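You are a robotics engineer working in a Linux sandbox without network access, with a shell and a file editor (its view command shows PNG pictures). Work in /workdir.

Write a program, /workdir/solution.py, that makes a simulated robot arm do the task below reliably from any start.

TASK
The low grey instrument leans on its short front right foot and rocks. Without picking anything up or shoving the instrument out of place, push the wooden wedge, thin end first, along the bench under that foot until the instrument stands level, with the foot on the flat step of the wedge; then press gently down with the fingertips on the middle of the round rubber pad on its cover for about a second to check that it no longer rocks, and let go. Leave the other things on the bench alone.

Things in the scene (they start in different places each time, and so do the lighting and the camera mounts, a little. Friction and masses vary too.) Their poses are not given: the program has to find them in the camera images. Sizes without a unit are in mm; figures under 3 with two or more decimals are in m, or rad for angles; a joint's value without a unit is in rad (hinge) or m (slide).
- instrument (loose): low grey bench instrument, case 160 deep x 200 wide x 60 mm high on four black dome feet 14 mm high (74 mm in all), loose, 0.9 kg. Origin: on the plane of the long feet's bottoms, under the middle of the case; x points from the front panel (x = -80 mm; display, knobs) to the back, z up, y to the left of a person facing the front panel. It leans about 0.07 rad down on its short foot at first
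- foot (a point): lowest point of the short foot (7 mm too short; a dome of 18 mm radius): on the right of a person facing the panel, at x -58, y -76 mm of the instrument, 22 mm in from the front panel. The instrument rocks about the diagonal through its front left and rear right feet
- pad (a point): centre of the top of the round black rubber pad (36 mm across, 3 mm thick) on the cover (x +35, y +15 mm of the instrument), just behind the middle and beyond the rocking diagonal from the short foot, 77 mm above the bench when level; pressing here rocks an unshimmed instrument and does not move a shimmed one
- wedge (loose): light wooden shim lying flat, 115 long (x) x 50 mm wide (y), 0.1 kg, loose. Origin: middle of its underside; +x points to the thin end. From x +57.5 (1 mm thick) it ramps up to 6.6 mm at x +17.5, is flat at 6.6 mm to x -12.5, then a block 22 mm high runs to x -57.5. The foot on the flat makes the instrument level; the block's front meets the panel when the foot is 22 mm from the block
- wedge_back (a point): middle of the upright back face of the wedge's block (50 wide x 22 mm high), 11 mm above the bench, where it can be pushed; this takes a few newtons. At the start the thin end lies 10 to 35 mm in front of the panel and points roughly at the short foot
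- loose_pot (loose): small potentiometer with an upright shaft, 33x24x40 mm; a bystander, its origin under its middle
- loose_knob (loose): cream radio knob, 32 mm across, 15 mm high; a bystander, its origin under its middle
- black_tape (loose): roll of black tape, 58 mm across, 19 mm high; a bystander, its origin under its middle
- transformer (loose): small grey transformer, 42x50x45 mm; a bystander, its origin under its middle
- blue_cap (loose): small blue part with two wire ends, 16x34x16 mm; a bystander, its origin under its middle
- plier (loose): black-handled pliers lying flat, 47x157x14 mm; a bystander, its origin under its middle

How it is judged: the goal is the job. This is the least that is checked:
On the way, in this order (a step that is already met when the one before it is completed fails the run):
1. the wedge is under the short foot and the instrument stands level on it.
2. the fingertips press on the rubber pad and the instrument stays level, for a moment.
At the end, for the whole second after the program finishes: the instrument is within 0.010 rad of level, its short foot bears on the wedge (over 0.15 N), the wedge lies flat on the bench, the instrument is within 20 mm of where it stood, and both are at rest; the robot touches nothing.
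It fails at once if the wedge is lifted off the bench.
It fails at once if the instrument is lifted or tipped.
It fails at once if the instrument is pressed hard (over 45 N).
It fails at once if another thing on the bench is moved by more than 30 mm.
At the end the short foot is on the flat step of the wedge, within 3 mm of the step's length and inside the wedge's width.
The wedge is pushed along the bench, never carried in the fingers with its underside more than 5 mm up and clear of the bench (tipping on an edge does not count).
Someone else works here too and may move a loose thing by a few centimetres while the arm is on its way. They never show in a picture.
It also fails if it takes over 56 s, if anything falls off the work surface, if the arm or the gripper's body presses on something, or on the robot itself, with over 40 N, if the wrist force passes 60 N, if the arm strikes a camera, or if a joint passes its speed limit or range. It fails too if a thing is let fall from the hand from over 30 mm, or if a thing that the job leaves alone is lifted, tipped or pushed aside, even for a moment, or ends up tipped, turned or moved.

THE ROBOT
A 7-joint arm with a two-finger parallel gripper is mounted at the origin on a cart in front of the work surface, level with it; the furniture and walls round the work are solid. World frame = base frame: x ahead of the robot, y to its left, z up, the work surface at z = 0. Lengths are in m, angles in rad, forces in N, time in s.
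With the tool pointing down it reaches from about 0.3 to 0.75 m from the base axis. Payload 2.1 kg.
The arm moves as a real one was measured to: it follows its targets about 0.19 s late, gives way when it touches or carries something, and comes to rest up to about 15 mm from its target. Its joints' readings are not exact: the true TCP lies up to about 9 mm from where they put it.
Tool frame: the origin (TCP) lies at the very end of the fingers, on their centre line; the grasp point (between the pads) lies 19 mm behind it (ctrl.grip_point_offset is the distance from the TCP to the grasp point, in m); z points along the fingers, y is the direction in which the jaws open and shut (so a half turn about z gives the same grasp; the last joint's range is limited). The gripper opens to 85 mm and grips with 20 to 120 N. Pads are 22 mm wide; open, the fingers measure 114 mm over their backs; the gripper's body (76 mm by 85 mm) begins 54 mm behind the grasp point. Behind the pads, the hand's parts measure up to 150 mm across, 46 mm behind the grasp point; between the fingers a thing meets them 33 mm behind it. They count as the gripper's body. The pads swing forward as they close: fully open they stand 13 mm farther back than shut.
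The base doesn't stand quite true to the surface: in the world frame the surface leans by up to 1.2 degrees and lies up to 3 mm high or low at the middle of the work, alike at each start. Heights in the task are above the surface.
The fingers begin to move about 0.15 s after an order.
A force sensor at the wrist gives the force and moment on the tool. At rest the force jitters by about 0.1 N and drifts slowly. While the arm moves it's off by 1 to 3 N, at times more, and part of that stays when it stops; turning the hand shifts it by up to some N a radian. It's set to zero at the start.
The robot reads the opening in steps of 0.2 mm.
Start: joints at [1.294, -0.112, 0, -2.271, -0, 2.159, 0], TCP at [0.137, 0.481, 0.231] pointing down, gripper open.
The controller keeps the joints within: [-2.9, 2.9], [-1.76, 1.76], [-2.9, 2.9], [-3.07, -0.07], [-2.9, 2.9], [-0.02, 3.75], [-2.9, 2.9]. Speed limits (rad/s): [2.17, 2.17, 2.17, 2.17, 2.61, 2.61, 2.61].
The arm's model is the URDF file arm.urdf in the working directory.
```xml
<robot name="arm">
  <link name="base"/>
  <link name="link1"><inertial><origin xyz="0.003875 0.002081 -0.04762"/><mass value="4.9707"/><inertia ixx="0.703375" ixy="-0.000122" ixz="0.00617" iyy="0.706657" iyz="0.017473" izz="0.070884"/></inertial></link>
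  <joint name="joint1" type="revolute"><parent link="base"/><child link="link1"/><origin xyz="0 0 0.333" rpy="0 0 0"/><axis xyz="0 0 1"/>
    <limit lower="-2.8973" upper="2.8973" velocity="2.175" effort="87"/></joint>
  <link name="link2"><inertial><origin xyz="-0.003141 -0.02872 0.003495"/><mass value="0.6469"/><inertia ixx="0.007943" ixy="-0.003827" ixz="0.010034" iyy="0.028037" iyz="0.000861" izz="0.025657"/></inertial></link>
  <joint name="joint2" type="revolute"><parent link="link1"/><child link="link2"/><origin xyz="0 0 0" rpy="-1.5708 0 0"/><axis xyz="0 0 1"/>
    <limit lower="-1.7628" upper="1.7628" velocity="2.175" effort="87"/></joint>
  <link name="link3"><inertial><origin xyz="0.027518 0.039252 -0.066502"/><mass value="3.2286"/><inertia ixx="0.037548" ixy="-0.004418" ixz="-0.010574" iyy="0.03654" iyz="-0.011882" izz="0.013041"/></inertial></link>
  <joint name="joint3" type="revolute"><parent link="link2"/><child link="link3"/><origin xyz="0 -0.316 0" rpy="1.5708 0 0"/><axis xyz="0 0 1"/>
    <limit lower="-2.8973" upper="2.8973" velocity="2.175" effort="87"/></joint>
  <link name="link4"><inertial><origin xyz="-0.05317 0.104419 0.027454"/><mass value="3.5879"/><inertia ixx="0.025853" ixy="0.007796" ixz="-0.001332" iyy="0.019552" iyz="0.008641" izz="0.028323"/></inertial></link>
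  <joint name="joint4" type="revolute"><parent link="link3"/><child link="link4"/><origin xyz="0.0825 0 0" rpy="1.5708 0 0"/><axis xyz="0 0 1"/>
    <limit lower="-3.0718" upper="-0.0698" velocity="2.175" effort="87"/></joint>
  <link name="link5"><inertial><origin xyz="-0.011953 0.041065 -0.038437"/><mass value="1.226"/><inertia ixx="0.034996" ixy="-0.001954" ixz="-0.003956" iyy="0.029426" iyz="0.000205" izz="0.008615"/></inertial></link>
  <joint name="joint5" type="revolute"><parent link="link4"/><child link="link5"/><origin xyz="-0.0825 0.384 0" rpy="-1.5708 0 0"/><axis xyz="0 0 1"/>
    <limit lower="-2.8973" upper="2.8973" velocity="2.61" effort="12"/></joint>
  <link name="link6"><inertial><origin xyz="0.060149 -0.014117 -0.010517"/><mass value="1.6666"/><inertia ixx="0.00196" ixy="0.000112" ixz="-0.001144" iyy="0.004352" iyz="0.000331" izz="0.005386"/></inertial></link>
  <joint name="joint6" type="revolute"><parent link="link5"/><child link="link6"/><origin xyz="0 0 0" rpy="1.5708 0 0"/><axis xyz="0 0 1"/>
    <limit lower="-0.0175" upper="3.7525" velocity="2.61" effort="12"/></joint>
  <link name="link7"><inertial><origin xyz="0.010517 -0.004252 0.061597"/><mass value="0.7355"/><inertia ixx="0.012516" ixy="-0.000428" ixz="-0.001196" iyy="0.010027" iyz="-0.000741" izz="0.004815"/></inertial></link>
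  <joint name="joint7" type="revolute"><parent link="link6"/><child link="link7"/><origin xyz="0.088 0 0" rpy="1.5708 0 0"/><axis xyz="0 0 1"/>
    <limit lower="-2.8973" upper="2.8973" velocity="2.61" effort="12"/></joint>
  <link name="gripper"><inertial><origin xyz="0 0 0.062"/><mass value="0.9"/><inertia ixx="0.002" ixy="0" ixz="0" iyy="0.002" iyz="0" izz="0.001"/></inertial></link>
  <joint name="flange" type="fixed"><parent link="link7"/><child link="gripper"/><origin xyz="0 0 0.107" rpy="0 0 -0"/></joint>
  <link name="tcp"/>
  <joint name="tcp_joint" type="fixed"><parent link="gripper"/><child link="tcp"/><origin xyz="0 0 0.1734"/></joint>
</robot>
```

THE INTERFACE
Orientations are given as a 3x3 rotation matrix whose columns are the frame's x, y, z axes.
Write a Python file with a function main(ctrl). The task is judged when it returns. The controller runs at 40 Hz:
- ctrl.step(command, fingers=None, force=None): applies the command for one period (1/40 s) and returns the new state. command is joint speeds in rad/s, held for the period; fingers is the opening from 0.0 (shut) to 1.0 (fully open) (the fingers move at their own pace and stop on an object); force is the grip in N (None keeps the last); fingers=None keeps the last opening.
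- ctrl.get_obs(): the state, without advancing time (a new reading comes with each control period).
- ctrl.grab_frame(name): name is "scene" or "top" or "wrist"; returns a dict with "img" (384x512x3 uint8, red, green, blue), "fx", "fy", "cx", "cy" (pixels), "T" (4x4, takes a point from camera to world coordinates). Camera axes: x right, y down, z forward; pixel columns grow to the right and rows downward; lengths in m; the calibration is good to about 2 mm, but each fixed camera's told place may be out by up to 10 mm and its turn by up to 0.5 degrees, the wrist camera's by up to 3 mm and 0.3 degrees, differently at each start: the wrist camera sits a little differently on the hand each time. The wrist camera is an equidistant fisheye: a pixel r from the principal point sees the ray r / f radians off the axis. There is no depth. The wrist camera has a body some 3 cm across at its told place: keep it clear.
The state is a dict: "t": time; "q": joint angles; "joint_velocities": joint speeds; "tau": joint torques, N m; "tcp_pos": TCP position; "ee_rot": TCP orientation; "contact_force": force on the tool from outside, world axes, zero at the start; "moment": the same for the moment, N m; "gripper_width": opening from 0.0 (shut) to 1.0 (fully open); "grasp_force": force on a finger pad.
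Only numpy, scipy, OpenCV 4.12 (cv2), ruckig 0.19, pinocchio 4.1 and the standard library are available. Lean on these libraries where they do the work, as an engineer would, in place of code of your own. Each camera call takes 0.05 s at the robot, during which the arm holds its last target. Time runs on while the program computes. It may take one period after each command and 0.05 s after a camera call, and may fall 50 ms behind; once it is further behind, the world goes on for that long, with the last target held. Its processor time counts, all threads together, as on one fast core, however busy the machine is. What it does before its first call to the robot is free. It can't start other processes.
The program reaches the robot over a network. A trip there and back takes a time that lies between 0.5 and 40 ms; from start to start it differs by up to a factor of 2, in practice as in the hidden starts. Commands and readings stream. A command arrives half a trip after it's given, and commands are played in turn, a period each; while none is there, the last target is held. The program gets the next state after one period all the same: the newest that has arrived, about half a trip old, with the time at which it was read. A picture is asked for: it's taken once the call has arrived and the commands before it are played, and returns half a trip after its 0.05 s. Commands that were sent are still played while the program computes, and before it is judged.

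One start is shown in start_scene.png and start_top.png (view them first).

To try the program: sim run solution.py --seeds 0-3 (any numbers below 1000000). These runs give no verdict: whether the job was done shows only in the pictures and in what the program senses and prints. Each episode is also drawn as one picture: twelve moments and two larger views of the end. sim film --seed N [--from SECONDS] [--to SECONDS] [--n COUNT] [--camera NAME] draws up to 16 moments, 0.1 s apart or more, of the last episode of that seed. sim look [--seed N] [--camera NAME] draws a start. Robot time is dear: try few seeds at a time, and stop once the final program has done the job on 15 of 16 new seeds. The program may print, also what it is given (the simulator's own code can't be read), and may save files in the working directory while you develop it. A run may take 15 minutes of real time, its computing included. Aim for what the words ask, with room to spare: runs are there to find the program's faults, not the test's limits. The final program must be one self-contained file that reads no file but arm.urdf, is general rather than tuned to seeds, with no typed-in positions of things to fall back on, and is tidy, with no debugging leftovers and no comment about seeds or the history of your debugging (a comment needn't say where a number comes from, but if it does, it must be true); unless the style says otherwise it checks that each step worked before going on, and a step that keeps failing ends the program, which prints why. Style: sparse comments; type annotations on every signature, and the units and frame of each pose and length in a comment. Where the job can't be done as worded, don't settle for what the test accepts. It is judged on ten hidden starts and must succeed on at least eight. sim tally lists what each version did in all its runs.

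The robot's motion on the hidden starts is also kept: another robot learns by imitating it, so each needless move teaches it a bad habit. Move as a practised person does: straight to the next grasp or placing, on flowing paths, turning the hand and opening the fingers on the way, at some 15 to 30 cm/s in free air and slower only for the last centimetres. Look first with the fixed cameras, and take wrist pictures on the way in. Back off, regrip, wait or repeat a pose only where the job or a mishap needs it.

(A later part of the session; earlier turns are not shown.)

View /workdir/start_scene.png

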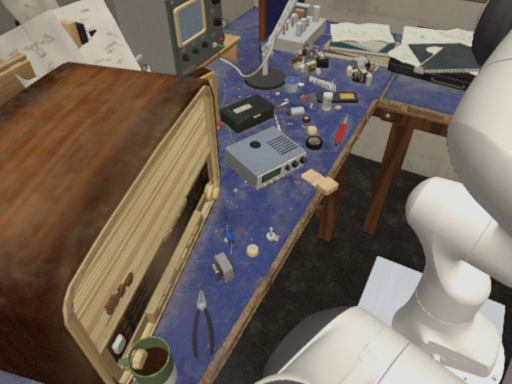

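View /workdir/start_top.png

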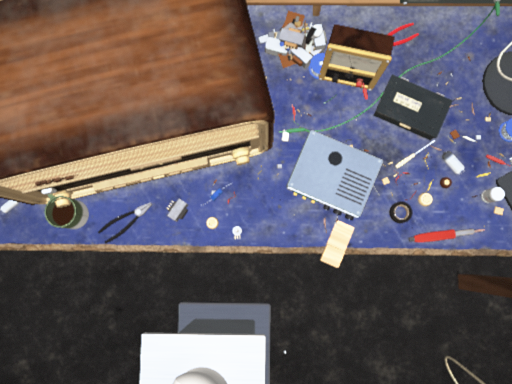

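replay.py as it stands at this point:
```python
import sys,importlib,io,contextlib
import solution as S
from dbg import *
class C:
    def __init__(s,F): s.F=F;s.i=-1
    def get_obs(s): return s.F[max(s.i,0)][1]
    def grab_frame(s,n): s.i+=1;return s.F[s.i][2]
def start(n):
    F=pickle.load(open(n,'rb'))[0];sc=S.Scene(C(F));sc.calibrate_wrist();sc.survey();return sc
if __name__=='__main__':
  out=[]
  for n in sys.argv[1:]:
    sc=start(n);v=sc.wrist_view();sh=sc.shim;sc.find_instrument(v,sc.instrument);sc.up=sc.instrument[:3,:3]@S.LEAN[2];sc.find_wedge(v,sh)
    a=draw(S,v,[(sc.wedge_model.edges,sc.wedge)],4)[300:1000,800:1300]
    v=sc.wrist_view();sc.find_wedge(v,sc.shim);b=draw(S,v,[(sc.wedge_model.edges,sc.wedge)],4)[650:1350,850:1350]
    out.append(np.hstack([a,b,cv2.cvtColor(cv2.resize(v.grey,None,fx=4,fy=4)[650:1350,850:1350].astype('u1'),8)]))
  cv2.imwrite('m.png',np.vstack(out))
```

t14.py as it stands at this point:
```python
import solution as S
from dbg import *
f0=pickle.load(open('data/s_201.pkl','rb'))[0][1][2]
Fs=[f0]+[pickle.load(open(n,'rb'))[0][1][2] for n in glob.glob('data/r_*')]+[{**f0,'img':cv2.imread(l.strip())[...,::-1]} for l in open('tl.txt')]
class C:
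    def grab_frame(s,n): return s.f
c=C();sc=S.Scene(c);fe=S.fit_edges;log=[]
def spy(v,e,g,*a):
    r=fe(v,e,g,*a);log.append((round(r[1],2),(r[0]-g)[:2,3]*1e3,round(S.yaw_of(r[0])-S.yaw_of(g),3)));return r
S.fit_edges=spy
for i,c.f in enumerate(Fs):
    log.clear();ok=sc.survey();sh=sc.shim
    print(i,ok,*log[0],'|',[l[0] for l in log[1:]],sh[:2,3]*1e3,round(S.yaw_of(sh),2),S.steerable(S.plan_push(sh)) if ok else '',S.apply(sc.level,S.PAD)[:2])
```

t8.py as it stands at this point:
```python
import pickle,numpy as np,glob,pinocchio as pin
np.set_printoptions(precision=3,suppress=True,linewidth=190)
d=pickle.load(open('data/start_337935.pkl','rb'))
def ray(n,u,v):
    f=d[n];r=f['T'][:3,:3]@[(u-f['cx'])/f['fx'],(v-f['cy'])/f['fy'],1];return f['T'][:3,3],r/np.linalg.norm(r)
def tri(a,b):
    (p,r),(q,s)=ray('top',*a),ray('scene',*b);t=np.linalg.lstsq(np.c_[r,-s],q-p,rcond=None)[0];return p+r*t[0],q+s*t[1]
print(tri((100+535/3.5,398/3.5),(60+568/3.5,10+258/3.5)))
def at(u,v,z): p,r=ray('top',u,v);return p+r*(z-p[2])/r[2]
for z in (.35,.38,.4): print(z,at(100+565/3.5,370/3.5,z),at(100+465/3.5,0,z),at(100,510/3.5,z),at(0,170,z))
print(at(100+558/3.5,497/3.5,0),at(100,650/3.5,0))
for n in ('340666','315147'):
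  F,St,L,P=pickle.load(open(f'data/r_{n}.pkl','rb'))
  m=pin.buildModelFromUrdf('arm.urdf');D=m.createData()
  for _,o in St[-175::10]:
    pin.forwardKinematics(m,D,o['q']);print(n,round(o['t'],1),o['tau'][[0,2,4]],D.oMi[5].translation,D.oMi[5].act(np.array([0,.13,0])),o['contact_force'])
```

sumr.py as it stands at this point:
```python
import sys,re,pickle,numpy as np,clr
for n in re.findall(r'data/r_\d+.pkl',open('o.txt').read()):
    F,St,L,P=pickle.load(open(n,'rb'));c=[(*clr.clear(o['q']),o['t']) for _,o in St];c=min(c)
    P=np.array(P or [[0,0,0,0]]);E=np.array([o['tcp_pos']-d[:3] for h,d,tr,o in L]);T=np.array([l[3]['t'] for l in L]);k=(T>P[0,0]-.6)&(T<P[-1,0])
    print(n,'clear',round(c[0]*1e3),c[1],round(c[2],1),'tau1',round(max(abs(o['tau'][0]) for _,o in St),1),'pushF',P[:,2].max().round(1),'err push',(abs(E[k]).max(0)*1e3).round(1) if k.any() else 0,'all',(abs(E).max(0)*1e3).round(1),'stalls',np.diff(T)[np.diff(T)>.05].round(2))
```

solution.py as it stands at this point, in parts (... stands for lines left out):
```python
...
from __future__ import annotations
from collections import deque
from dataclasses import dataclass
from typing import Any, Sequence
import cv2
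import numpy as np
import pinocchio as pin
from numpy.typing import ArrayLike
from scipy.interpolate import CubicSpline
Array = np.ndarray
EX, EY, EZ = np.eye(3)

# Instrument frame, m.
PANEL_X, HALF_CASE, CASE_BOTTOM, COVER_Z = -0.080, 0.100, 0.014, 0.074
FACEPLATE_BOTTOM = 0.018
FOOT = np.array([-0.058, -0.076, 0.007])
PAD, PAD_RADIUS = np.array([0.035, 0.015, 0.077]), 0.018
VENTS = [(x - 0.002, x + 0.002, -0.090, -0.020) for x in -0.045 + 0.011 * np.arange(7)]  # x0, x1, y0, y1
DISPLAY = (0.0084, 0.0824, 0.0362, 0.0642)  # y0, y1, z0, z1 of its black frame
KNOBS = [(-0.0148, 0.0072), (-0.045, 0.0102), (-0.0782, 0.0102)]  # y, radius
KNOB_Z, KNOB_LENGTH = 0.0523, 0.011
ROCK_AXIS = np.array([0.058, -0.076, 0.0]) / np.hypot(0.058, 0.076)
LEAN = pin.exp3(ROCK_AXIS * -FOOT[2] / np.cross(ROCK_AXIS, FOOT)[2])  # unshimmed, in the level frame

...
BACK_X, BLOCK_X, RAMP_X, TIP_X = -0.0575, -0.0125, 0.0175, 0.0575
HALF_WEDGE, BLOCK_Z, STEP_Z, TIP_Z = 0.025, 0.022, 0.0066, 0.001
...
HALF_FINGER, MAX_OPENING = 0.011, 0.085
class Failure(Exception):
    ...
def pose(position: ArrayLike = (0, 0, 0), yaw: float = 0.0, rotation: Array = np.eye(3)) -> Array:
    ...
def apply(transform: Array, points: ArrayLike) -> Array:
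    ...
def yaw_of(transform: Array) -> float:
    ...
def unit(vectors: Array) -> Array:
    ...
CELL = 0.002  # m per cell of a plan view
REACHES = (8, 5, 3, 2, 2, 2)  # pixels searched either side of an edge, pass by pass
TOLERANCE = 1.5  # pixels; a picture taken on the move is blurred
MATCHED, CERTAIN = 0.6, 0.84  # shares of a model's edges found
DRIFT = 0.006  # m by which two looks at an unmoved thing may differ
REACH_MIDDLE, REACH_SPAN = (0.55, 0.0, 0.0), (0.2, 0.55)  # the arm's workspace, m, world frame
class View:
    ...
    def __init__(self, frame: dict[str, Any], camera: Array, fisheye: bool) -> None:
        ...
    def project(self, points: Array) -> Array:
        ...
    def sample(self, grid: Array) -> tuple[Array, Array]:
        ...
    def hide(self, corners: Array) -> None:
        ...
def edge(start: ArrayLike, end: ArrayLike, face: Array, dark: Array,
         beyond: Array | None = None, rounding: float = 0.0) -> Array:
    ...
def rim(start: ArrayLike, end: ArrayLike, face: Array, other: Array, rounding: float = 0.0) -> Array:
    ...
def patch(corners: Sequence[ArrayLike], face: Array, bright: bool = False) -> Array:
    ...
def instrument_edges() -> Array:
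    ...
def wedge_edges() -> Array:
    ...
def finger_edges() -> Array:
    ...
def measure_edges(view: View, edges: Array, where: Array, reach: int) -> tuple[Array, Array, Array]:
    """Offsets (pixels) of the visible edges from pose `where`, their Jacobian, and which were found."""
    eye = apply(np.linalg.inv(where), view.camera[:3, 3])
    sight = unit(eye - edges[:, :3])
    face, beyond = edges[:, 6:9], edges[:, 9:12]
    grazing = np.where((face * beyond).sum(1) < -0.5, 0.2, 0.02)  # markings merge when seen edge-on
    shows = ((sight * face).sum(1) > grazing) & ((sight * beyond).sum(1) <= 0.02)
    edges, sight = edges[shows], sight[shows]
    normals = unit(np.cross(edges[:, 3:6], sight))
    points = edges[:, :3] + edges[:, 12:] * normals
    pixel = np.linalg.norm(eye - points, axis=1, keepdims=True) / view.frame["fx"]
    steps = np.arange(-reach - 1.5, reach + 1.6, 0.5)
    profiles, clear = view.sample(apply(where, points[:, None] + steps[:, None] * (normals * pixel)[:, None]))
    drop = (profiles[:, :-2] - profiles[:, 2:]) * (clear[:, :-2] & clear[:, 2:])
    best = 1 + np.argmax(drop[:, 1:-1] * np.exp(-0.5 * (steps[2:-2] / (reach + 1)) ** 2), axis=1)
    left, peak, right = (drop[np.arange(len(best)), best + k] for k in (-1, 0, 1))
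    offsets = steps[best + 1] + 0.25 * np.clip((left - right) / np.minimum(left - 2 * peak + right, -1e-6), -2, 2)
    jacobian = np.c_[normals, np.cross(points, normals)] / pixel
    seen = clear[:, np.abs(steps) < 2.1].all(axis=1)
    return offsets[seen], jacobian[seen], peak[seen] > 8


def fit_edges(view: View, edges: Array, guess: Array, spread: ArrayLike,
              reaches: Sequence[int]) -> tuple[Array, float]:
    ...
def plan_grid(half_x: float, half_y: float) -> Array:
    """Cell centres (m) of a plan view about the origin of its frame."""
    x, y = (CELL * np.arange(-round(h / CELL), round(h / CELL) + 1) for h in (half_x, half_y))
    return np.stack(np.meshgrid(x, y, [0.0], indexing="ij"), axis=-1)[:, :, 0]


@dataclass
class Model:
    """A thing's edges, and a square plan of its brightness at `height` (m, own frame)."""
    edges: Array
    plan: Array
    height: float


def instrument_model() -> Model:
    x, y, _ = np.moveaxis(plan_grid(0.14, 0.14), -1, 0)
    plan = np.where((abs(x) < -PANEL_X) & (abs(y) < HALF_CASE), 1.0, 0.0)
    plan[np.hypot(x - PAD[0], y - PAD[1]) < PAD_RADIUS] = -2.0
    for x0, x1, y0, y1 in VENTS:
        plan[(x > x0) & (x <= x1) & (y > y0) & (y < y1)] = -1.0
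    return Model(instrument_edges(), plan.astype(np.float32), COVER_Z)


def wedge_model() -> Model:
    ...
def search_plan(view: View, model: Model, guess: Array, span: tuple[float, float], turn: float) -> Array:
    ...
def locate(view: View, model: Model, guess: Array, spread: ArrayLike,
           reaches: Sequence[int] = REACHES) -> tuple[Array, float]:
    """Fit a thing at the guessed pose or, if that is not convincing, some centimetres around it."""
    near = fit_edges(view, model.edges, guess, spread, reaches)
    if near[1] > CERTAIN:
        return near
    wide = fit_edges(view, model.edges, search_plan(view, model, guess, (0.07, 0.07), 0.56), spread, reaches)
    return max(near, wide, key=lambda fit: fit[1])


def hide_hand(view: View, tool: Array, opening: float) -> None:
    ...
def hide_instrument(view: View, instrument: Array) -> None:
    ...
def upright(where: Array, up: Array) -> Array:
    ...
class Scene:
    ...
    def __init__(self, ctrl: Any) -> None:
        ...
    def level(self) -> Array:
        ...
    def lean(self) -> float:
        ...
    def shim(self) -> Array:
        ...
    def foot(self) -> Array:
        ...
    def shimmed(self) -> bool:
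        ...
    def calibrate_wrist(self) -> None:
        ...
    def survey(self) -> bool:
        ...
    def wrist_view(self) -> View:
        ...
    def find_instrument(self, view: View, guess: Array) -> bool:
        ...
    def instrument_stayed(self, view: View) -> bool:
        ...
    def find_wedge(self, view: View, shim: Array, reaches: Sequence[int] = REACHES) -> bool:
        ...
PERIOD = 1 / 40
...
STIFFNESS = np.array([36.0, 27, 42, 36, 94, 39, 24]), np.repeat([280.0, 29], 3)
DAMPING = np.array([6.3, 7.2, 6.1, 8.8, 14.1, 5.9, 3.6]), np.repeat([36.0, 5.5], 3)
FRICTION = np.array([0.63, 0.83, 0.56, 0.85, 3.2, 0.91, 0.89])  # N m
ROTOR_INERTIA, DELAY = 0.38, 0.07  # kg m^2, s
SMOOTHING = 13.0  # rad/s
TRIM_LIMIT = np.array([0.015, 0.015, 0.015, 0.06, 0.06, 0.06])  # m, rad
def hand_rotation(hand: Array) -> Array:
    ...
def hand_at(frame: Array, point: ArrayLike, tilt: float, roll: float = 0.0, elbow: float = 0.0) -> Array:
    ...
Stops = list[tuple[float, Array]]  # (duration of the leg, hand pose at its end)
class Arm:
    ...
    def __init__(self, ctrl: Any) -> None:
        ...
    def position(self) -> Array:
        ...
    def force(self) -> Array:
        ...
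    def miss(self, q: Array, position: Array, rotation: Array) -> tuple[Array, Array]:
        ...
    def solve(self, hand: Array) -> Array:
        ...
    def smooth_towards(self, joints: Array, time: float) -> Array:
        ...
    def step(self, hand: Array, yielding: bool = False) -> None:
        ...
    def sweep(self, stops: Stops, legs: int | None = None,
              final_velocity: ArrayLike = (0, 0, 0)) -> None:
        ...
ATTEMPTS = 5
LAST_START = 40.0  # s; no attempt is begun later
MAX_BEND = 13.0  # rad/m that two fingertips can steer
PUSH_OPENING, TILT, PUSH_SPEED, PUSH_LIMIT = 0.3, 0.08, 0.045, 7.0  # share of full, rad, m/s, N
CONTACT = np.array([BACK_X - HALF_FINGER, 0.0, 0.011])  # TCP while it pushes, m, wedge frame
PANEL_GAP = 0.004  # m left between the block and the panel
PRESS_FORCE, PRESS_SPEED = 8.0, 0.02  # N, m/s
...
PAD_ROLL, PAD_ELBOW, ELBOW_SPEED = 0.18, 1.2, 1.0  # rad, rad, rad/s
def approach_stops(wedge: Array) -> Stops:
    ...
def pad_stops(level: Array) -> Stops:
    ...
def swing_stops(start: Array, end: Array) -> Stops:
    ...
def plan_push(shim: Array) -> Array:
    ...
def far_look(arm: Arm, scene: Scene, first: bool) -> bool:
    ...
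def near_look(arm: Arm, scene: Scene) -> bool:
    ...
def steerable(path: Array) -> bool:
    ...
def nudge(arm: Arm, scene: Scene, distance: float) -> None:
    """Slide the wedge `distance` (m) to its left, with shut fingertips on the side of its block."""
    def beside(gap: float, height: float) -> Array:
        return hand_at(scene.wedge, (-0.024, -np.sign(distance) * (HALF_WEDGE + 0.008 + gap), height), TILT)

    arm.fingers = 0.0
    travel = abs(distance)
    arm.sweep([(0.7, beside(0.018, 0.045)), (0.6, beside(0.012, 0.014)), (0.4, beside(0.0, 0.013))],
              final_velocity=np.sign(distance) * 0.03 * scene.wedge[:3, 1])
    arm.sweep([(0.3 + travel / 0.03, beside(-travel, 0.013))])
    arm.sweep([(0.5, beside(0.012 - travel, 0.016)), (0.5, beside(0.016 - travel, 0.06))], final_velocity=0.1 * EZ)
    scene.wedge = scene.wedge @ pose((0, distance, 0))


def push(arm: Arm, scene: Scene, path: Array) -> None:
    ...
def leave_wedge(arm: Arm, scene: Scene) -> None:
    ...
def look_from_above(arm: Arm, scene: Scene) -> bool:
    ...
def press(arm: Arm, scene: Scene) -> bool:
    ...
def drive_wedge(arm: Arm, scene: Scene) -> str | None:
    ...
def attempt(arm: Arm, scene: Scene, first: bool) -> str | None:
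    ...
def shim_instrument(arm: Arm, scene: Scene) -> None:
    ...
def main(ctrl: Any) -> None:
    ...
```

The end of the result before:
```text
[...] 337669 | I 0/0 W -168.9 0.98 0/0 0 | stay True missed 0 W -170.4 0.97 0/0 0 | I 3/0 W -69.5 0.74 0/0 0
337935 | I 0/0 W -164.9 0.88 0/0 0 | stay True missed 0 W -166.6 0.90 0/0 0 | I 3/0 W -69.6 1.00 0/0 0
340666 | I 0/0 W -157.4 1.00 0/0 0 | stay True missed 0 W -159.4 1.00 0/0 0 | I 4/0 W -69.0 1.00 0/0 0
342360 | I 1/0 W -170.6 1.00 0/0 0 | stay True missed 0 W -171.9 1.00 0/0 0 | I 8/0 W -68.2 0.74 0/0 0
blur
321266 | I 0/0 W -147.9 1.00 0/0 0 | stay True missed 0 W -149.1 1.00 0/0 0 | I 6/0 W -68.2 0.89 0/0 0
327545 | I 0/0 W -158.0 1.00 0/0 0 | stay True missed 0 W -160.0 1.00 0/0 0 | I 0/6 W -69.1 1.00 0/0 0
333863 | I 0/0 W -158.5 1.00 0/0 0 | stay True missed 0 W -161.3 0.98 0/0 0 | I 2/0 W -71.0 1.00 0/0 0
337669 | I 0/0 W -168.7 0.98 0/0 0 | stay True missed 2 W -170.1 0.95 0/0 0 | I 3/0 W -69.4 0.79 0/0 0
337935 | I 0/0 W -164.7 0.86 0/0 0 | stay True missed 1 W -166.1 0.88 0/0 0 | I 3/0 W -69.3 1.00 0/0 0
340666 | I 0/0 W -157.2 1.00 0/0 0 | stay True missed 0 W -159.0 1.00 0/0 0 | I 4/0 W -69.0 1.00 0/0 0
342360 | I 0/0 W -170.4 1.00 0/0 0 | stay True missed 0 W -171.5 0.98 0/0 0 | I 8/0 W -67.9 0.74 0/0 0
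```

```bash
cd /workdir; cat > t16.py <<'E'
from replay import *
for n in sorted(glob.glob('data/r_*')):
    sc=start(n);F=sc.ctrl.F
    if not 5<=len(F)<=6 or '327545' in n: continue
    sc.find_instrument(sc.wrist_view(),sc.instrument);sc.up=sc.instrument[:3,:3]@S.LEAN[2];sc.wrist_view();v=sc.wrist_view();L=sc.level;r=[]
    for dx in (-12,-8,-4,0,4,8,12):
        T,sh=S.locate(v,sc.instrument_model,L@S.pose((dx*1e-3,0,0)),(0.01, 0.01, 0.01, 0.03, 0.03, 0.1));r.append(f"{(np.linalg.inv(L)@T)[0,3]*1e3:5.1f}({sh:.2f})")
    print(n[7:13],*r)
E
python t16.py
```

```text
321266  -2.0(0.99)  -2.0(0.99)  -2.0(0.99)  -1.9(0.99)   8.4(0.85)   8.4(0.85)   8.4(0.85)
333863  -0.2(0.63)  -0.2(0.63)  -1.7(0.66)  -0.2(0.63)  -0.2(0.63)  -0.2(0.63)  -0.2(0.63)
337669  -1.3(1.00)  -1.3(1.00)  -1.4(1.00)  -1.3(1.00)   9.6(0.89)   9.6(0.89)   9.6(0.89)
337935  -1.7(0.99)  -1.7(0.99)  -1.7(0.99)  -1.7(0.99)   9.1(0.91)   9.2(0.91)   9.1(0.91)
340666  -1.5(1.00)  -1.5(1.00)  -1.5(1.00)  -1.5(1.00)   9.2(0.91)   9.2(0.91)   9.2(0.91)
342360  -2.0(1.00)  -2.0(1.00)  -2.0(1.00)  -1.9(1.00)   8.7(0.86)   8.7(0.86)   8.8(0.86)
```

```bash
cd /workdir; cat > t17.py <<'E'
from replay import *
sc=start('data/r_333863.pkl');sc.find_instrument(sc.wrist_view(),sc.instrument);sc.up=sc.instrument[:3,:3]@S.LEAN[2];sc.wrist_view();v=sc.wrist_view();E=sc.instrument_model.edges
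T,sh=S.locate(v,sc.instrument_model,sc.level,(0.01, 0.01, 0.01, 0.03, 0.03, 0.1));o,J,f=S.measure_edges(v,E,T,2);print(np.round(np.where(f,o,9),1)[:78])
print(v.grey[170:235,200].round());print(v.grey[105:140,250].round())
F=sc.ctrl.F;print([ (f[1]['t'],f[1]['joint_velocities']) for f in F[2:]])
E
python t17.py
```

```text
[ 2.1  3.   2.8  2.5  2.5  3.   0.5  3.   2.3  2.5  2.5  0.3  3.  -0.   0.1  0.4  0.6  0.4  0.2  0.1 -0.   0.8  0.6  0.4 -0.1  0.9  2.2  3.   2.9  2.3  1.1 -0.   2.9
  2.5  0.8  0.3  3.   2.3  1.5 -0.2  0.4  0.3 -0.2  0.2  0.3  0.  -0.2  0.5  0.4  0.1 -0.   0.4  2.   2.4  3.   2.6  2.6  3.   3.   2.5  2.5  1.   2.8  2.6  2.5 -0.4
  0.1  0.2  0.4  0.4  0.1 -0.1  0.3  0.4 -0.  -0.2  0.6  0.3]
[171. 171. 167. 159. 148. 129. 108.  87.  76. 104. 122. 137. 153. 166. 171. 172. 171. 172. 173. 164. 159. 146. 125.  97.  78.  78. 106. 126. 142. 155. 168. 171. 171.
 170. 171. 170. 159. 142. 125. 100.  73.  68. 109. 128. 145. 159. 171. 172. 172. 172. 173. 166. 158. 139. 117.  83.  66.  87. 116. 140. 157. 165. 170. 169. 170.]
[ 87.  85.  85.  87.  96. 107. 116. 126. 133. 134. 134. 134. 133. 141. 164. 176. 196. 207. 214. 210. 198. 194. 180. 166. 158. 164. 169. 169. 170. 169. 169. 169. 168.
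 169. 169.]
[(4.25, array([-0.22,  0.16,  0.08, -0.11, -0.03,  0.26,  0.04])), (5.1833, array([ 0.  ,  0.41, -0.  ,  0.04, -0.07,  0.13,  0.04])), (10.8167, array([ 0.02,  0.75,  0.38,  0.69, -0.61, -0.39,  0.31]))]
```

```bash
cd /workdir; python - <<'E'
s=open('solution.py').read()
def R(a,b):
    global s
    assert a in s,a
    s=s.replace(a,b)
a=s.index("    steps = np.arange(-reach - 1.5");b=s.index("    jacobian = np.c_[normals")
s=s[:a]+'''    steps = np.arange(-reach - 3.5, reach + 3.6, 0.5)
    profiles, clear = view.sample(apply(where, points[:, None] + steps[:, None] * (normals * pixel)[:, None]))
    drop = (profiles[:, :-2] - profiles[:, 2:]) * (clear[:, :-2] & clear[:, 2:])
    places, rows = steps[1:-1], np.arange(len(drop))
    best = np.argmax(drop * np.exp(-0.5 * (places / (reach + 1)) ** 2) * (np.abs(places) < reach + 1.1), axis=1)
    peak = drop[rows, best]
    lobe = np.maximum(drop - 0.35 * peak[:, None], 0)
    runs = np.cumsum(lobe == 0, axis=1)
    lobe *= runs == runs[rows, best, None]
    offsets = lobe @ places / (lobe.sum(1) + 1e-6)  # the middle of the slope, however blurred
'''+s[b:]
R('''    near = fit_edges(view, model.edges, guess, spread, reaches)
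    if near[1] > CERTAIN:
        return near
    wide = fit_edges(view, model.edges, search_plan(view, model, guess, (0.07, 0.07), 0.56), spread, reaches)
    return max(near, wide, key=lambda fit: fit[1])
''','''    fits = [fit_edges(view, model.edges, guess, spread, reaches)]
    if fits[0][1] < CERTAIN:
        fits.append(fit_edges(view, model.edges, search_plan(view, model, guess, (0.07, 0.07), 0.56), spread, reaches))
    best, _ = max(fits, key=lambda fit: fit[1])
    fits += [fit_edges(view, model.edges, best @ pose(EX * slip), spread, (2, 2)) for slip in model.slips]
    return max(fits, key=lambda fit: fit[1])
''')
R('''    height: float
''','''    height: float
    slips: tuple[float, ...] = ()  # shifts along x by which its markings repeat
''')
R("plan.astype(np.float32), COVER_Z)","plan.astype(np.float32), COVER_Z, (-VENT_PITCH, VENT_PITCH))")
R("VENTS = [(x - 0.002, x + 0.002, -0.090, -0.020) for x in -0.045 + 0.011 *","VENT_PITCH = 0.011\nVENTS = [(x - 0.002, x + 0.002, -0.090, -0.020) for x in -0.045 + VENT_PITCH *")
open('solution.py','w').write(s)
E
python t16.py; python t14.py | awk '{print $2,$3}' | sort | uniq -c | tr '\n' ';'; echo; python stress.py; sed -i 's/(1,3)/(1,5)/' stress2.py; echo blur; python stress2.py; python - <<'E'
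from replay import *
import solution as S
cv2.setNumThreads(1)
d=pickle.load(open(f'data/start_337935.pkl','rb'));o=d['obs'];T=S.pose(o['tcp_pos'],0,o['ee_rot']);R=[]
for l in open('wl.txt'):
    v=S.View({**d['wrist'],'img':cv2.imread(l.strip())[...,::-1]},np.linalg.inv(T)@d['wrist']['T'],True);h,sh=S.fit_edges(v,S.finger_edges(),np.eye(4),[.003]*6,(9,7,5,3,2,2));R.append(np.r_[h[:3,3]*1e3,sh])
print(np.mean(R,0),np.std(R,0),np.min(R,0))
sc=start('data/r_333863.pkl');t=time.time();v=sc.wrist_view();sh=sc.shim;sc.find_instrument(v,sc.instrument);sc.find_wedge(v,sh);print(time.time()-t)
E
```

```text
321266  -2.0(0.99)  -2.0(0.99)  -2.0(0.99)  -2.0(0.99)  -2.0(0.99)  -2.1(0.99)  -2.0(0.99)
333863  -0.0(0.93)  -0.0(0.93)  -0.0(0.93)   0.0(0.92)   0.1(0.93)   0.0(0.92)   0.0(0.90)
337669  -1.4(1.00)  -1.4(1.00)  -1.4(1.00)  -1.4(1.00)  -1.4(1.00)  -1.4(1.00)  -1.4(1.00)
337935  -1.7(1.00)  -1.7(1.00)  -1.7(1.00)  -1.6(1.00)  -1.6(1.00)  -1.7(1.00)  -1.6(1.00)
340666  -1.4(1.00)  -1.4(1.00)  -1.4(1.00)  -1.4(1.00)  -1.4(1.00)  -1.4(1.00)  -1.4(1.00)
342360  -2.0(1.00)  -2.0(1.00)  -2.0(1.00)  -2.0(1.00)  -2.0(1.00)  -2.0(1.00)  -2.0(1.00)
      1 True 0.85;      1 True 0.88;      1 True 0.9;      1 True 0.92;      2 True 0.94;      3 True 0.95;      1 True 0.97;      5 True 0.98;     15 True 0.99;     41 True 1.0;
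321266 | I 0/0 W -148.2 1.00 0/0 0 | stay True missed 0 W -149.6 1.00 0/0 0 | I 0/0 W -68.1 0.95 0/0 0
327545 | I 0/0 W -158.1 1.00 0/0 0 | stay True missed 0 W -160.2 0.98 0/0 0 | I 0/5 W -69.1 0.90 3/0 4
333863 | I 0/0 W -158.6 1.00 0/0 0 | stay True missed 0 W -161.4 1.00 0/0 0 | I 0/0 W -71.6 1.00 0/0 0
337669 | I 0/0 W -168.9 0.98 0/0 0 | stay True missed 0 W -170.3 0.97 0/0 0 | I 0/0 W -69.5 0.74 0/0 0
337935 | I 0/0 W -164.9 0.90 0/0 0 | stay True missed 1 W -166.5 0.90 0/0 0 | I 0/0 W -69.6 1.00 0/0 0
340666 | I 0/0 W -157.3 1.00 0/0 0 | stay True missed 0 W -159.3 1.00 0/0 0 | I 0/0 W -69.0 1.00 0/0 0
342360 | I 1/0 W -170.7 1.00 0/0 0 | stay True missed 0 W -171.9 1.00 0/0 0 | I 0/0 W -68.2 0.74 0/0 0
blur
321266 | I 0/0 W -147.8 1.00 0/0 0 | stay True missed 0 W -149.3 1.00 0/0 0 | I 0/0 W -68.1 0.89 0/0 0
327545 | I 0/0 W -157.6 0.86 0/0 0 | stay True missed 0 W -160.2 0.84 0/0 0 | I 0/5 W -67.2 1.00 0/0 0
333863 | I 0/0 W -158.1 0.93 0/0 0 | stay True missed 0 W -161.1 0.88 0/0 0 | I 0/0 W -70.9 1.00 0/0 0
337669 | I 0/0 W -168.5 0.98 0/0 0 | stay True missed 0 W -170.2 0.95 0/0 0 | I 0/0 W -69.5 0.74 0/0 0
337935 | I 0/0 W -164.4 0.86 0/0 0 | stay True missed 1 W -166.2 0.86 0/0 0 | I 0/0 W -69.4 1.00 0/0 0
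340666 | I 0/0 W -157.1 1.00 0/0 0 | stay True missed 0 W -159.1 0.93 0/0 0 | I 0/0 W -69.1 1.00 0/0 0
342360 | I 0/0 W -170.4 1.00 0/0 0 | stay True missed 0 W -171.8 0.98 0/0 0 | I 0/0 W -68.1 0.74 0/0 0
[ 0.02 -0.43  0.04  1.  ] [1.34 1.16 1.19 0.01] [-2.72 -2.83 -1.91  0.96]
0.058150529861450195
```

```bash
cd /workdir; cat solution.py wrap.py > dev.py; sim run dev.py --seeds 200,201,205 | tee o.txt; cat > mishap.py <<'E'

_look=look_from_above;_n=[0]
def look_from_above(arm,scene):
    _n[0]+=1
    return _look(arm,scene) and _n[0]>1
E
cat solution.py mishap.py wrap.py > devm.py; sim run devm.py --seeds 1 | tee -a o.txt; python - <<'E'
import re,pickle,numpy as np,clr
from replay import *
for n in re.findall(r'data/r_\d+.pkl',open('o.txt').read()):
    F,St,_,_=pickle.load(open(n,'rb'));c=min((*clr.clear(o['q']),o['t']) for _,o in St)
    P=np.array([o['tcp_pos'] for _,o in St]);T=np.array([o['t'] for _,o in St]);v=np.linalg.norm(np.diff(P,axis=0),axis=1)/np.maximum(np.diff(T),.025)
    sc=start(n);a=sc.shim;w=sc.wrist_view();sc.find_instrument(w,sc.instrument);sc.up=sc.instrument[:3,:3]@S.LEAN[2];sc.find_wedge(w,a);b=sc.shim
    print(n,'clear',round(c[0]*1e3),'tau1',round(max(abs(o['tau'][0]) for _,o in St),1),'vmax',np.percentile(v,99).round(2),a[:2,3]*1e3,round(S.yaw_of(a),2),b[:2,3]*1e3,round(S.yaw_of(b),2),np.diff(T)[np.diff(T)>.06])
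E
```

```text
seed 200: ran (16.06 s, 0.23 s of it while the program computed)
  peaks (forces smoothed over 0.04 s; joint_speed as a share of its limit): {'wrist_N': 9.58, 'joint_speed': 0.44}
  printed:
    foot at x 13.2, y 0.2 mm on the wedge; lean 0.010 rad
    pressed for 1.0 s; the instrument turned by 0.010 rad
    done: the instrument stands level and firm
    data/r_333863.pkl
seed 201: ran (16.21 s, 0.16 s of it while the program computed)
  peaks (forces smoothed over 0.04 s; joint_speed as a share of its limit): {'wrist_N': 8.71, 'joint_speed': 0.44}
  printed:
    foot at x 11.0, y -0.5 mm on the wedge; lean 0.003 rad
    pressed for 1.0 s; the instrument turned by 0.003 rad
    done: the instrument stands level and firm
    data/r_307024.pkl
seed 205: ran (16.21 s, 0.23 s of it while the program computed)
  peaks (forces smoothed over 0.04 s; joint_speed as a share of its limit): {'wrist_N': 8.8, 'joint_speed': 0.44}
  printed:
    foot at x 11.9, y 7.9 mm on the wedge; lean 0.006 rad
    pressed for 1.0 s; the instrument turned by 0.003 rad
    done: the instrument stands level and firm
    data/r_315529.pkl
seed 200 drawn, picture: /workdir/pics/film_28_200.png
seed 201 drawn, picture: /workdir/pics/film_28_201.png
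seed 205 drawn, picture: /workdir/pics/film_28_205.png
3 run
seed 1: ran (21.16 s, 0.23 s of it while the program computed)
  peaks (forces smoothed over 0.04 s; joint_speed as a share of its limit): {'wrist_N': 8.18, 'joint_speed': 0.66}
  printed:
    the pushed wedge cannot be seen from above
    foot at x 12.0, y -0.6 mm on the wedge; lean 0.006 rad
    pressed for 1.0 s; the instrument turned by 0.004 rad
    done: the instrument stands level and firm
    data/r_337935.pkl
seed 1 drawn, picture: /workdir/pics/film_29_1.png
1 run
data/r_333863.pkl clear 63 tau1 2.0 vmax 0.29 [-157.16  -74.06] -0.06 [-158.6   -73.82] -0.06 [0.16 0.11 0.11 0.11]
data/r_307024.pkl clear 53 tau1 1.5 vmax 0.29 [-153.34  -74.51] 0.03 [-155.63  -74.94] 0.02 [0.1  0.1  0.1  0.11]
data/r_315529.pkl clear 71 tau1 2.9 vmax 0.29 [-160.97  -89.91] -0.19 [-162.3   -90.67] -0.2 [0.16 0.11 0.11 0.1 ]
data/r_337935.pkl clear 46 tau1 2.8 vmax 0.3 [-163.07  -78.94] -0.04 [-164.78  -78.96] -0.05 [0.16 0.1  0.11 0.1  0.1  0.11]
```

```bash
cd /workdir; awk 'length>120' solution.py; sim run solution.py --seeds 1000-1007 | grep -v drawn
```

```text
seed 1000: ran (16.07 s, 0.17 s of it while the program computed)
  peaks (forces smoothed over 0.04 s; joint_speed as a share of its limit): {'wrist_N': 10.32, 'joint_speed': 0.44}
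  printed:
    foot at x 11.2, y 1.6 mm on the wedge; lean 0.003 rad
    pressed for 1.0 s; the instrument turned by 0.003 rad
    done: the instrument stands level and firm
seed 1001: ran (16.93 s, 0.21 s of it while the program computed)
  peaks (forces smoothed over 0.04 s; joint_speed as a share of its limit): {'wrist_N': 9.21, 'joint_speed': 0.43}
  printed:
    foot at x 10.9, y 3.4 mm on the wedge; lean 0.008 rad
    pressed for 1.0 s; the instrument turned by 0.002 rad
    done: the instrument stands level and firm
seed 1002: ran (16.17 s, 0.18 s of it while the program computed)
  peaks (forces smoothed over 0.04 s; joint_speed as a share of its limit): {'wrist_N': 9.0, 'joint_speed': 0.44}
  printed:
    foot at x 11.4, y 0.9 mm on the wedge; lean 0.006 rad
    pressed for 1.0 s; the instrument turned by 0.007 rad
    done: the instrument stands level and firm
seed 1003: ran (16.06 s, 0.17 s of it while the program computed)
  peaks (forces smoothed over 0.04 s; joint_speed as a share of its limit): {'wrist_N': 8.76, 'joint_speed': 0.43}
  printed:
    foot at x 12.1, y -5.1 mm on the wedge; lean 0.007 rad
    pressed for 1.0 s; the instrument turned by 0.004 rad
    done: the instrument stands level and firm
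seed 1004: ran (16.13 s, 0.17 s of it while the program computed)
  peaks (forces smoothed over 0.04 s; joint_speed as a share of its limit): {'wrist_N': 9.64, 'joint_speed': 0.43}
  printed:
    foot at x 10.3, y -6.7 mm on the wedge; lean 0.005 rad
    pressed for 1.0 s; the instrument turned by 0.002 rad
    done: the instrument stands level and firm
seed 1005: ran (15.81 s, 0.22 s of it while the program computed)
  peaks (forces smoothed over 0.04 s; joint_speed as a share of its limit): {'wrist_N': 8.69, 'joint_speed': 0.43}
  printed:
    foot at x 13.4, y -7.8 mm on the wedge; lean 0.011 rad
    pressed for 1.0 s; the instrument turned by 0.011 rad
    done: the instrument stands level and firm
seed 1006: ran (15.84 s, 0.16 s of it while the program computed)
  peaks (forces smoothed over 0.04 s; joint_speed as a share of its limit): {'wrist_N': 9.6, 'joint_speed': 0.44}
  printed:
    foot at x 12.1, y 3.1 mm on the wedge; lean 0.005 rad
    pressed for 1.0 s; the instrument turned by 0.004 rad
    done: the instrument stands level and firm
seed 1007: ran (15.64 s, 0.2 s of it while the program computed)
  peaks (forces smoothed over 0.04 s; joint_speed as a share of its limit): {'wrist_N': 9.44, 'joint_speed': 0.43}
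  printed:
    foot at x 11.9, y -3.8 mm on the wedge; lean 0.006 rad
    pressed for 1.0 s; the instrument turned by 0.003 rad
    done: the instrument stands level and firm
8 run
```

```bash
cd /workdir; sim run solution.py --seeds 1008-1015 | grep -v drawn; sim film --seed 1005 --from 5.5 --to 15.5 --n 12 --camera wrist; python - <<'E'
import glob,cv2,numpy as np
I=[cv2.resize(cv2.imread(sorted(glob.glob(f'pics/film_*_{s}.png'))[-1])[675:,:600],(400,300),interpolation=cv2.INTER_AREA) for s in range(1000,1016)]
cv2.imwrite('m.png',np.vstack([np.hstack(I[i:i+4]) for i in range(0,16,4)]))
E
```

View /workdir/m.png

```text
seed 1008: ran (16.03 s, 0.15 s of it while the program computed)
  peaks (forces smoothed over 0.04 s; joint_speed as a share of its limit): {'wrist_N': 10.23, 'joint_speed': 0.43}
  printed:
    foot at x 11.3, y -3.0 mm on the wedge; lean 0.005 rad
    pressed for 1.0 s; the instrument turned by 0.004 rad
    done: the instrument stands level and firm
seed 1009: ran (16.12 s, 0.21 s of it while the program computed)
  peaks (forces smoothed over 0.04 s; joint_speed as a share of its limit): {'wrist_N': 10.86, 'joint_speed': 0.44}
  printed:
    foot at x 10.1, y -1.4 mm on the wedge; lean 0.004 rad
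    pressed for 1.0 s; the instrument turned by 0.004 rad
    done: the instrument stands level and firm
seed 1010: ran (16.15 s, 0.2 s of it while the program computed)
  peaks (forces smoothed over 0.04 s; joint_speed as a share of its limit): {'wrist_N': 8.44, 'joint_speed': 0.43}
  printed:
    foot at x 15.5, y -5.8 mm on the wedge; lean 0.008 rad
    pressed for 1.0 s; the instrument turned by 0.005 rad
    done: the instrument stands level and firm
seed 1011: ran (15.96 s, 0.14 s of it while the program computed)
  peaks (forces smoothed over 0.04 s; joint_speed as a share of its limit): {'wrist_N': 9.24, 'joint_speed': 0.44}
  printed:
    foot at x 11.2, y -1.4 mm on the wedge; lean 0.006 rad
    pressed for 1.0 s; the instrument turned by 0.004 rad
    done: the instrument stands level and firm
seed 1012: ran (16.21 s, 0.14 s of it while the program computed)
  peaks (forces smoothed over 0.04 s; joint_speed as a share of its limit): {'wrist_N': 9.98, 'joint_speed': 0.43}
  printed:
    foot at x 11.6, y -0.3 mm on the wedge; lean 0.007 rad
    pressed for 1.0 s; the instrument turned by 0.004 rad
    done: the instrument stands level and firm
seed 1013: ran (16.38 s, 0.21 s of it while the program computed)
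  peaks (forces smoothed over 0.04 s; joint_speed as a share of its limit): {'wrist_N': 9.43, 'joint_speed': 0.43}
  printed:
    foot at x 11.4, y 2.4 mm on the wedge; lean 0.004 rad
    pressed for 1.0 s; the instrument turned by 0.004 rad
    done: the instrument stands level and firm
seed 1014: ran (16.59 s, 0.21 s of it while the program computed)
  peaks (forces smoothed over 0.04 s; joint_speed as a share of its limit): {'wrist_N': 9.51, 'joint_speed': 0.44}
  printed:
    foot at x 14.0, y 1.5 mm on the wedge; lean 0.007 rad
    pressed for 1.0 s; the instrument turned by 0.009 rad
    done: the instrument stands level and firm
seed 1015: ran (16.1 s, 0.15 s of it while the program computed)
  peaks (forces smoothed over 0.04 s; joint_speed as a share of its limit): {'wrist_N': 9.57, 'joint_speed': 0.44}
  printed:
    foot at x 11.1, y 1.6 mm on the wedge; lean 0.007 rad
    pressed for 1.0 s; the instrument turned by 0.004 rad
    done: the instrument stands level and firm
8 run
picture: /workdir/pics/part_2_1005.png
```

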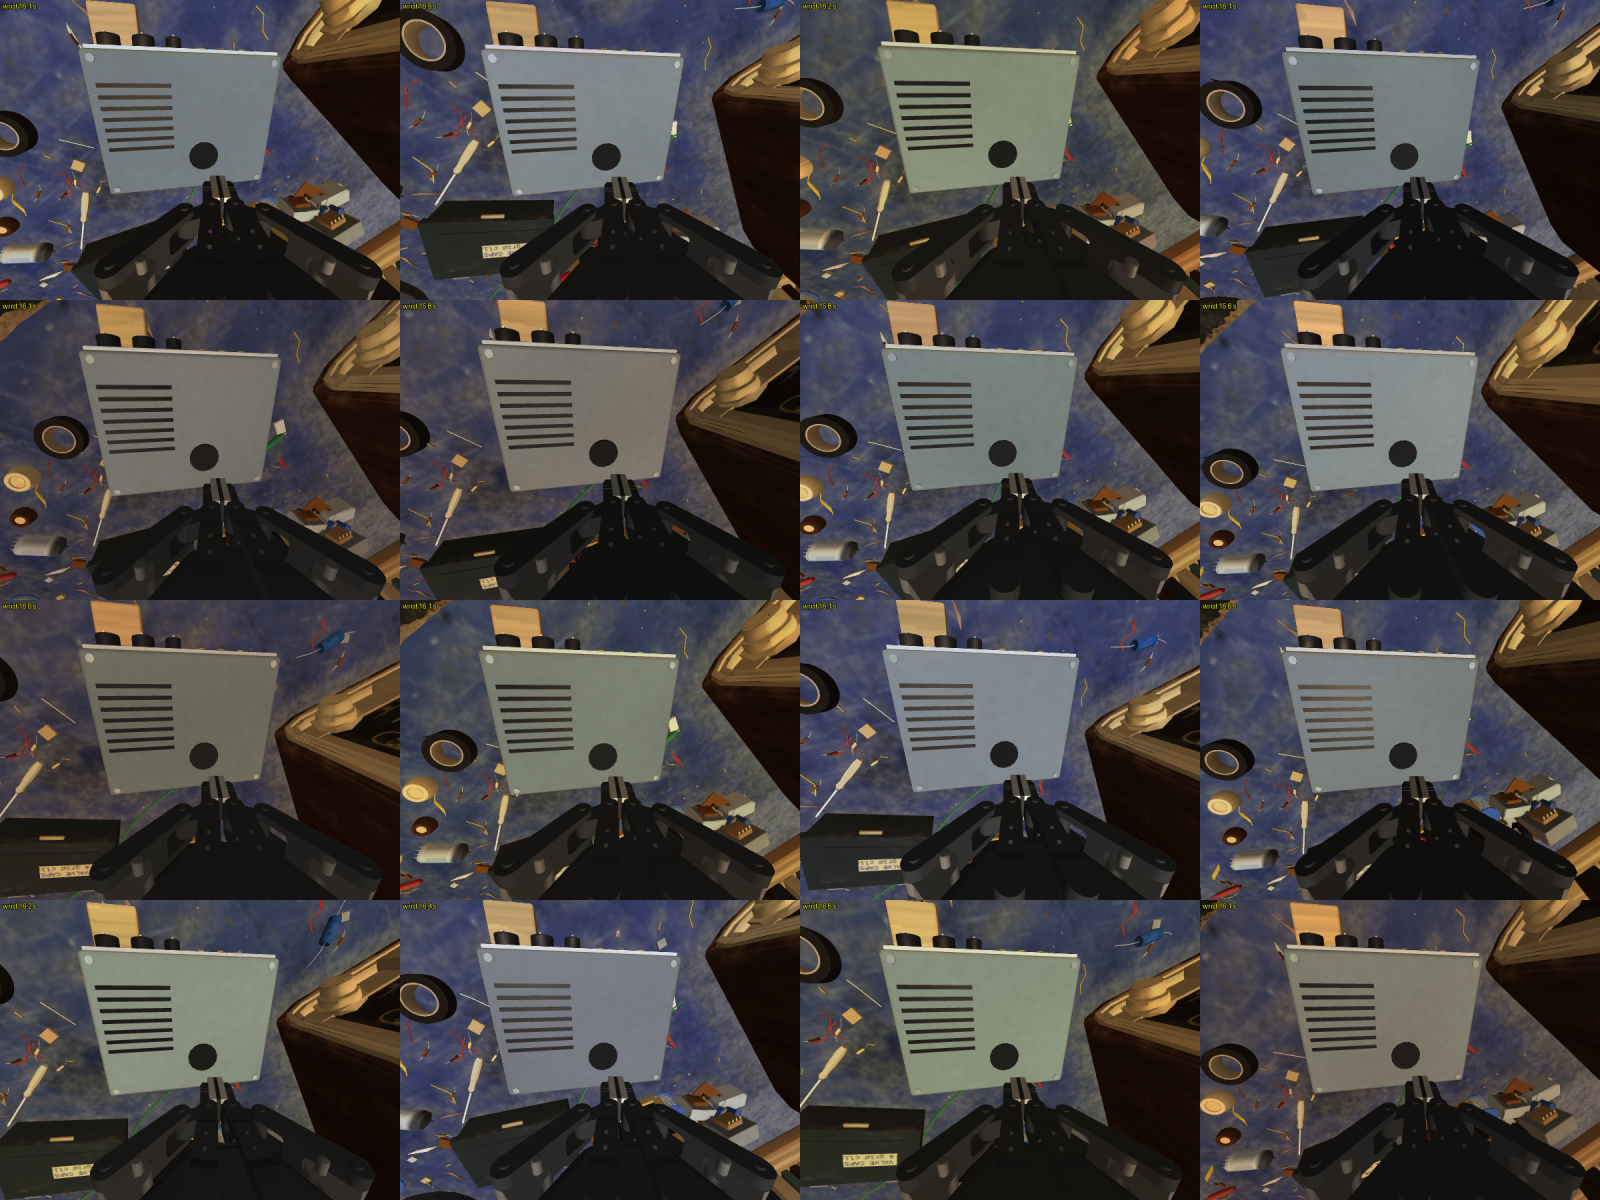

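View /workdir/pics/part_2_1005.png

```bash
cd /workdir; for s in $(seq 1000 1015); do sim film --seed $s --from 0 --to 0.1 --n 2 --camera top; done | sed 's/picture: //' > fl.txt; python - <<'E'
import glob,cv2,numpy as np
O=[]
for s,l in zip(range(1000,1016),open('fl.txt')):
    a=cv2.imread(l.strip())[:450,:600];b=cv2.imread(sorted(glob.glob(f'pics/film_*_{s}.png'))[-1])[675:,600:]
    a,b=[cv2.cvtColor(x,6)[100:330,100:520] for x in (a,b)];O.append(np.dstack([a,a,b]))
cv2.imwrite('m.png',np.vstack([np.hstack(O[i:i+4]) for i in range(0,16,4)]))
E
sim tally | tail -15; grep -nE "seed|DEV|LOG|print" solution.py
```

View /workdir/m.png

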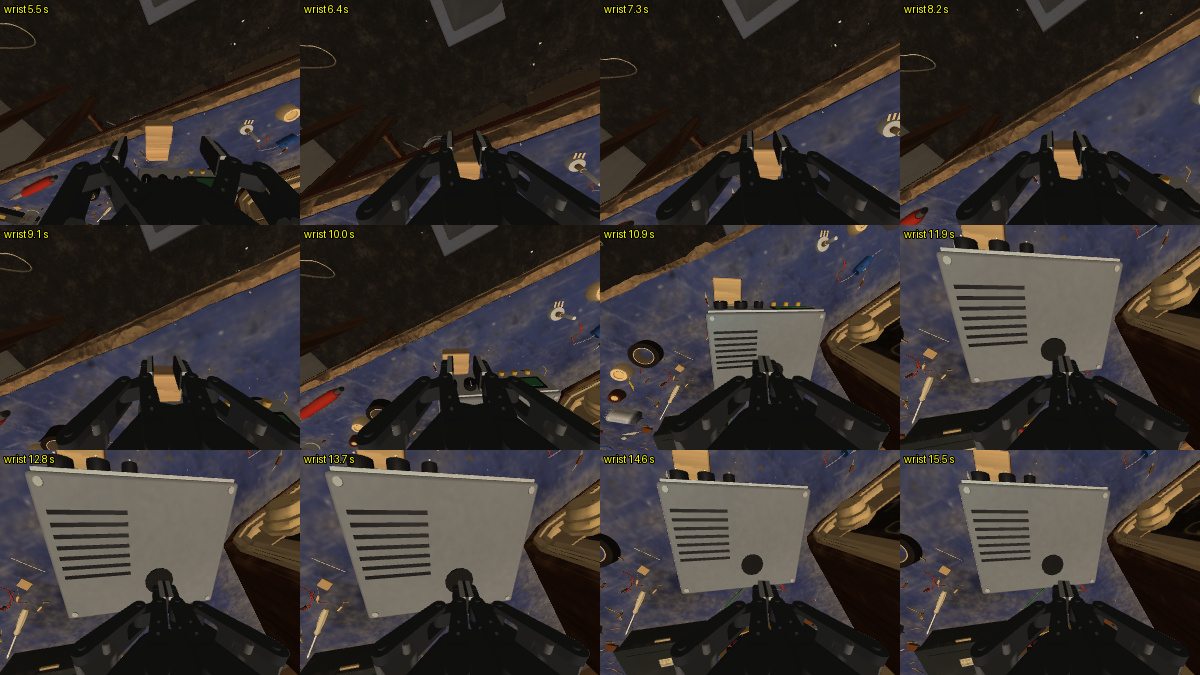

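```text
versions 1-1: 2 runs
version 2, probe.py: 2 runs, on seeds 2-3; peak wrist force 1 N, highest fall 0 mm, largest shift of a thing to be left alone 0 mm
version 3, dev.py: 1 runs, on seeds 2; peak wrist force 3 N, highest fall 0 mm, largest shift of a thing to be left alone 6 mm
version 4, dev.py: 4 runs, on seeds 3-6; peak wrist force 17 N, highest fall 0 mm, largest shift of a thing to be left alone 6 mm
version 5, dev.py: 2 runs, on seeds 4,7; peak wrist force 9 N, highest fall 0 mm, largest shift of a thing to be left alone 6 mm
version 6, dev.py: 4 runs, on seeds 1,4,8,10; peak wrist force 10 N, highest fall 0 mm, largest shift of a thing to be left alone 6 mm
version 7, devm.py: 2 runs, on seeds 5,10; peak wrist force 10 N, highest fall 0 mm, largest shift of a thing to be left alone 6 mm
version 8, solution.py: 6 runs, on seeds 200-205; peak wrist force 11 N, highest fall 0 mm, largest shift of a thing to be left alone 8 mm
version 9, grab.py: 1 runs, on seeds 201; peak wrist force 0 N, highest fall 0 mm, largest shift of a thing to be left alone 0 mm
version 10, dev.py: 1 runs, on seeds 200; peak wrist force 4 N, highest fall 0 mm, largest shift of a thing to be left alone 6 mm
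version 11, dev.py: 3 runs, on seeds 200-201,205; peak wrist force 10 N, highest fall 0 mm, largest shift of a thing to be left alone 6 mm
version 12, devm.py: 1 runs, on seeds 1; peak wrist force 8 N, highest fall 0 mm, largest shift of a thing to be left alone 6 mm
version 13, solution.py as it stands: 16 runs, on seeds 1000-1015; peak wrist force 11 N, highest fall 0 mm, largest shift of a thing to be left alone 6 mm
676:    print(f"pressed for {held:.1f} s; the instrument turned by {rock:.3f} rad")
713:    print(f"foot at x {x:.1f}, y {y:.1f} mm on the wedge; lean {scene.lean:.3f} rad")
729:        print(trouble)
740:        print("done: the instrument stands level and firm")
742:        print(f"stopped: {failure}")
```

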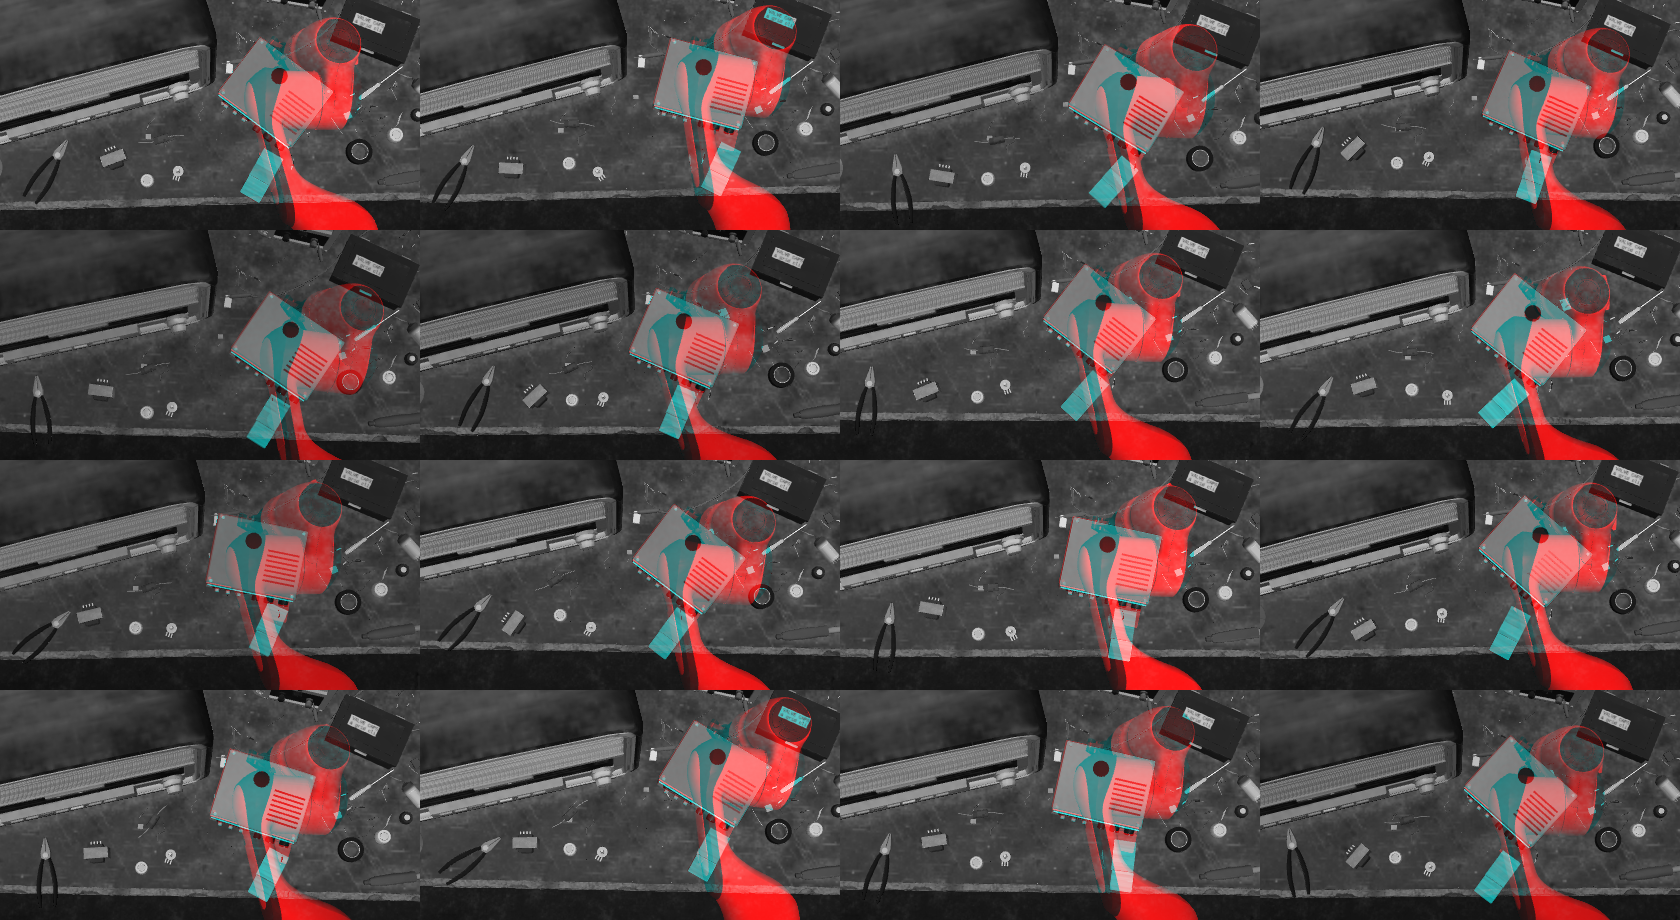

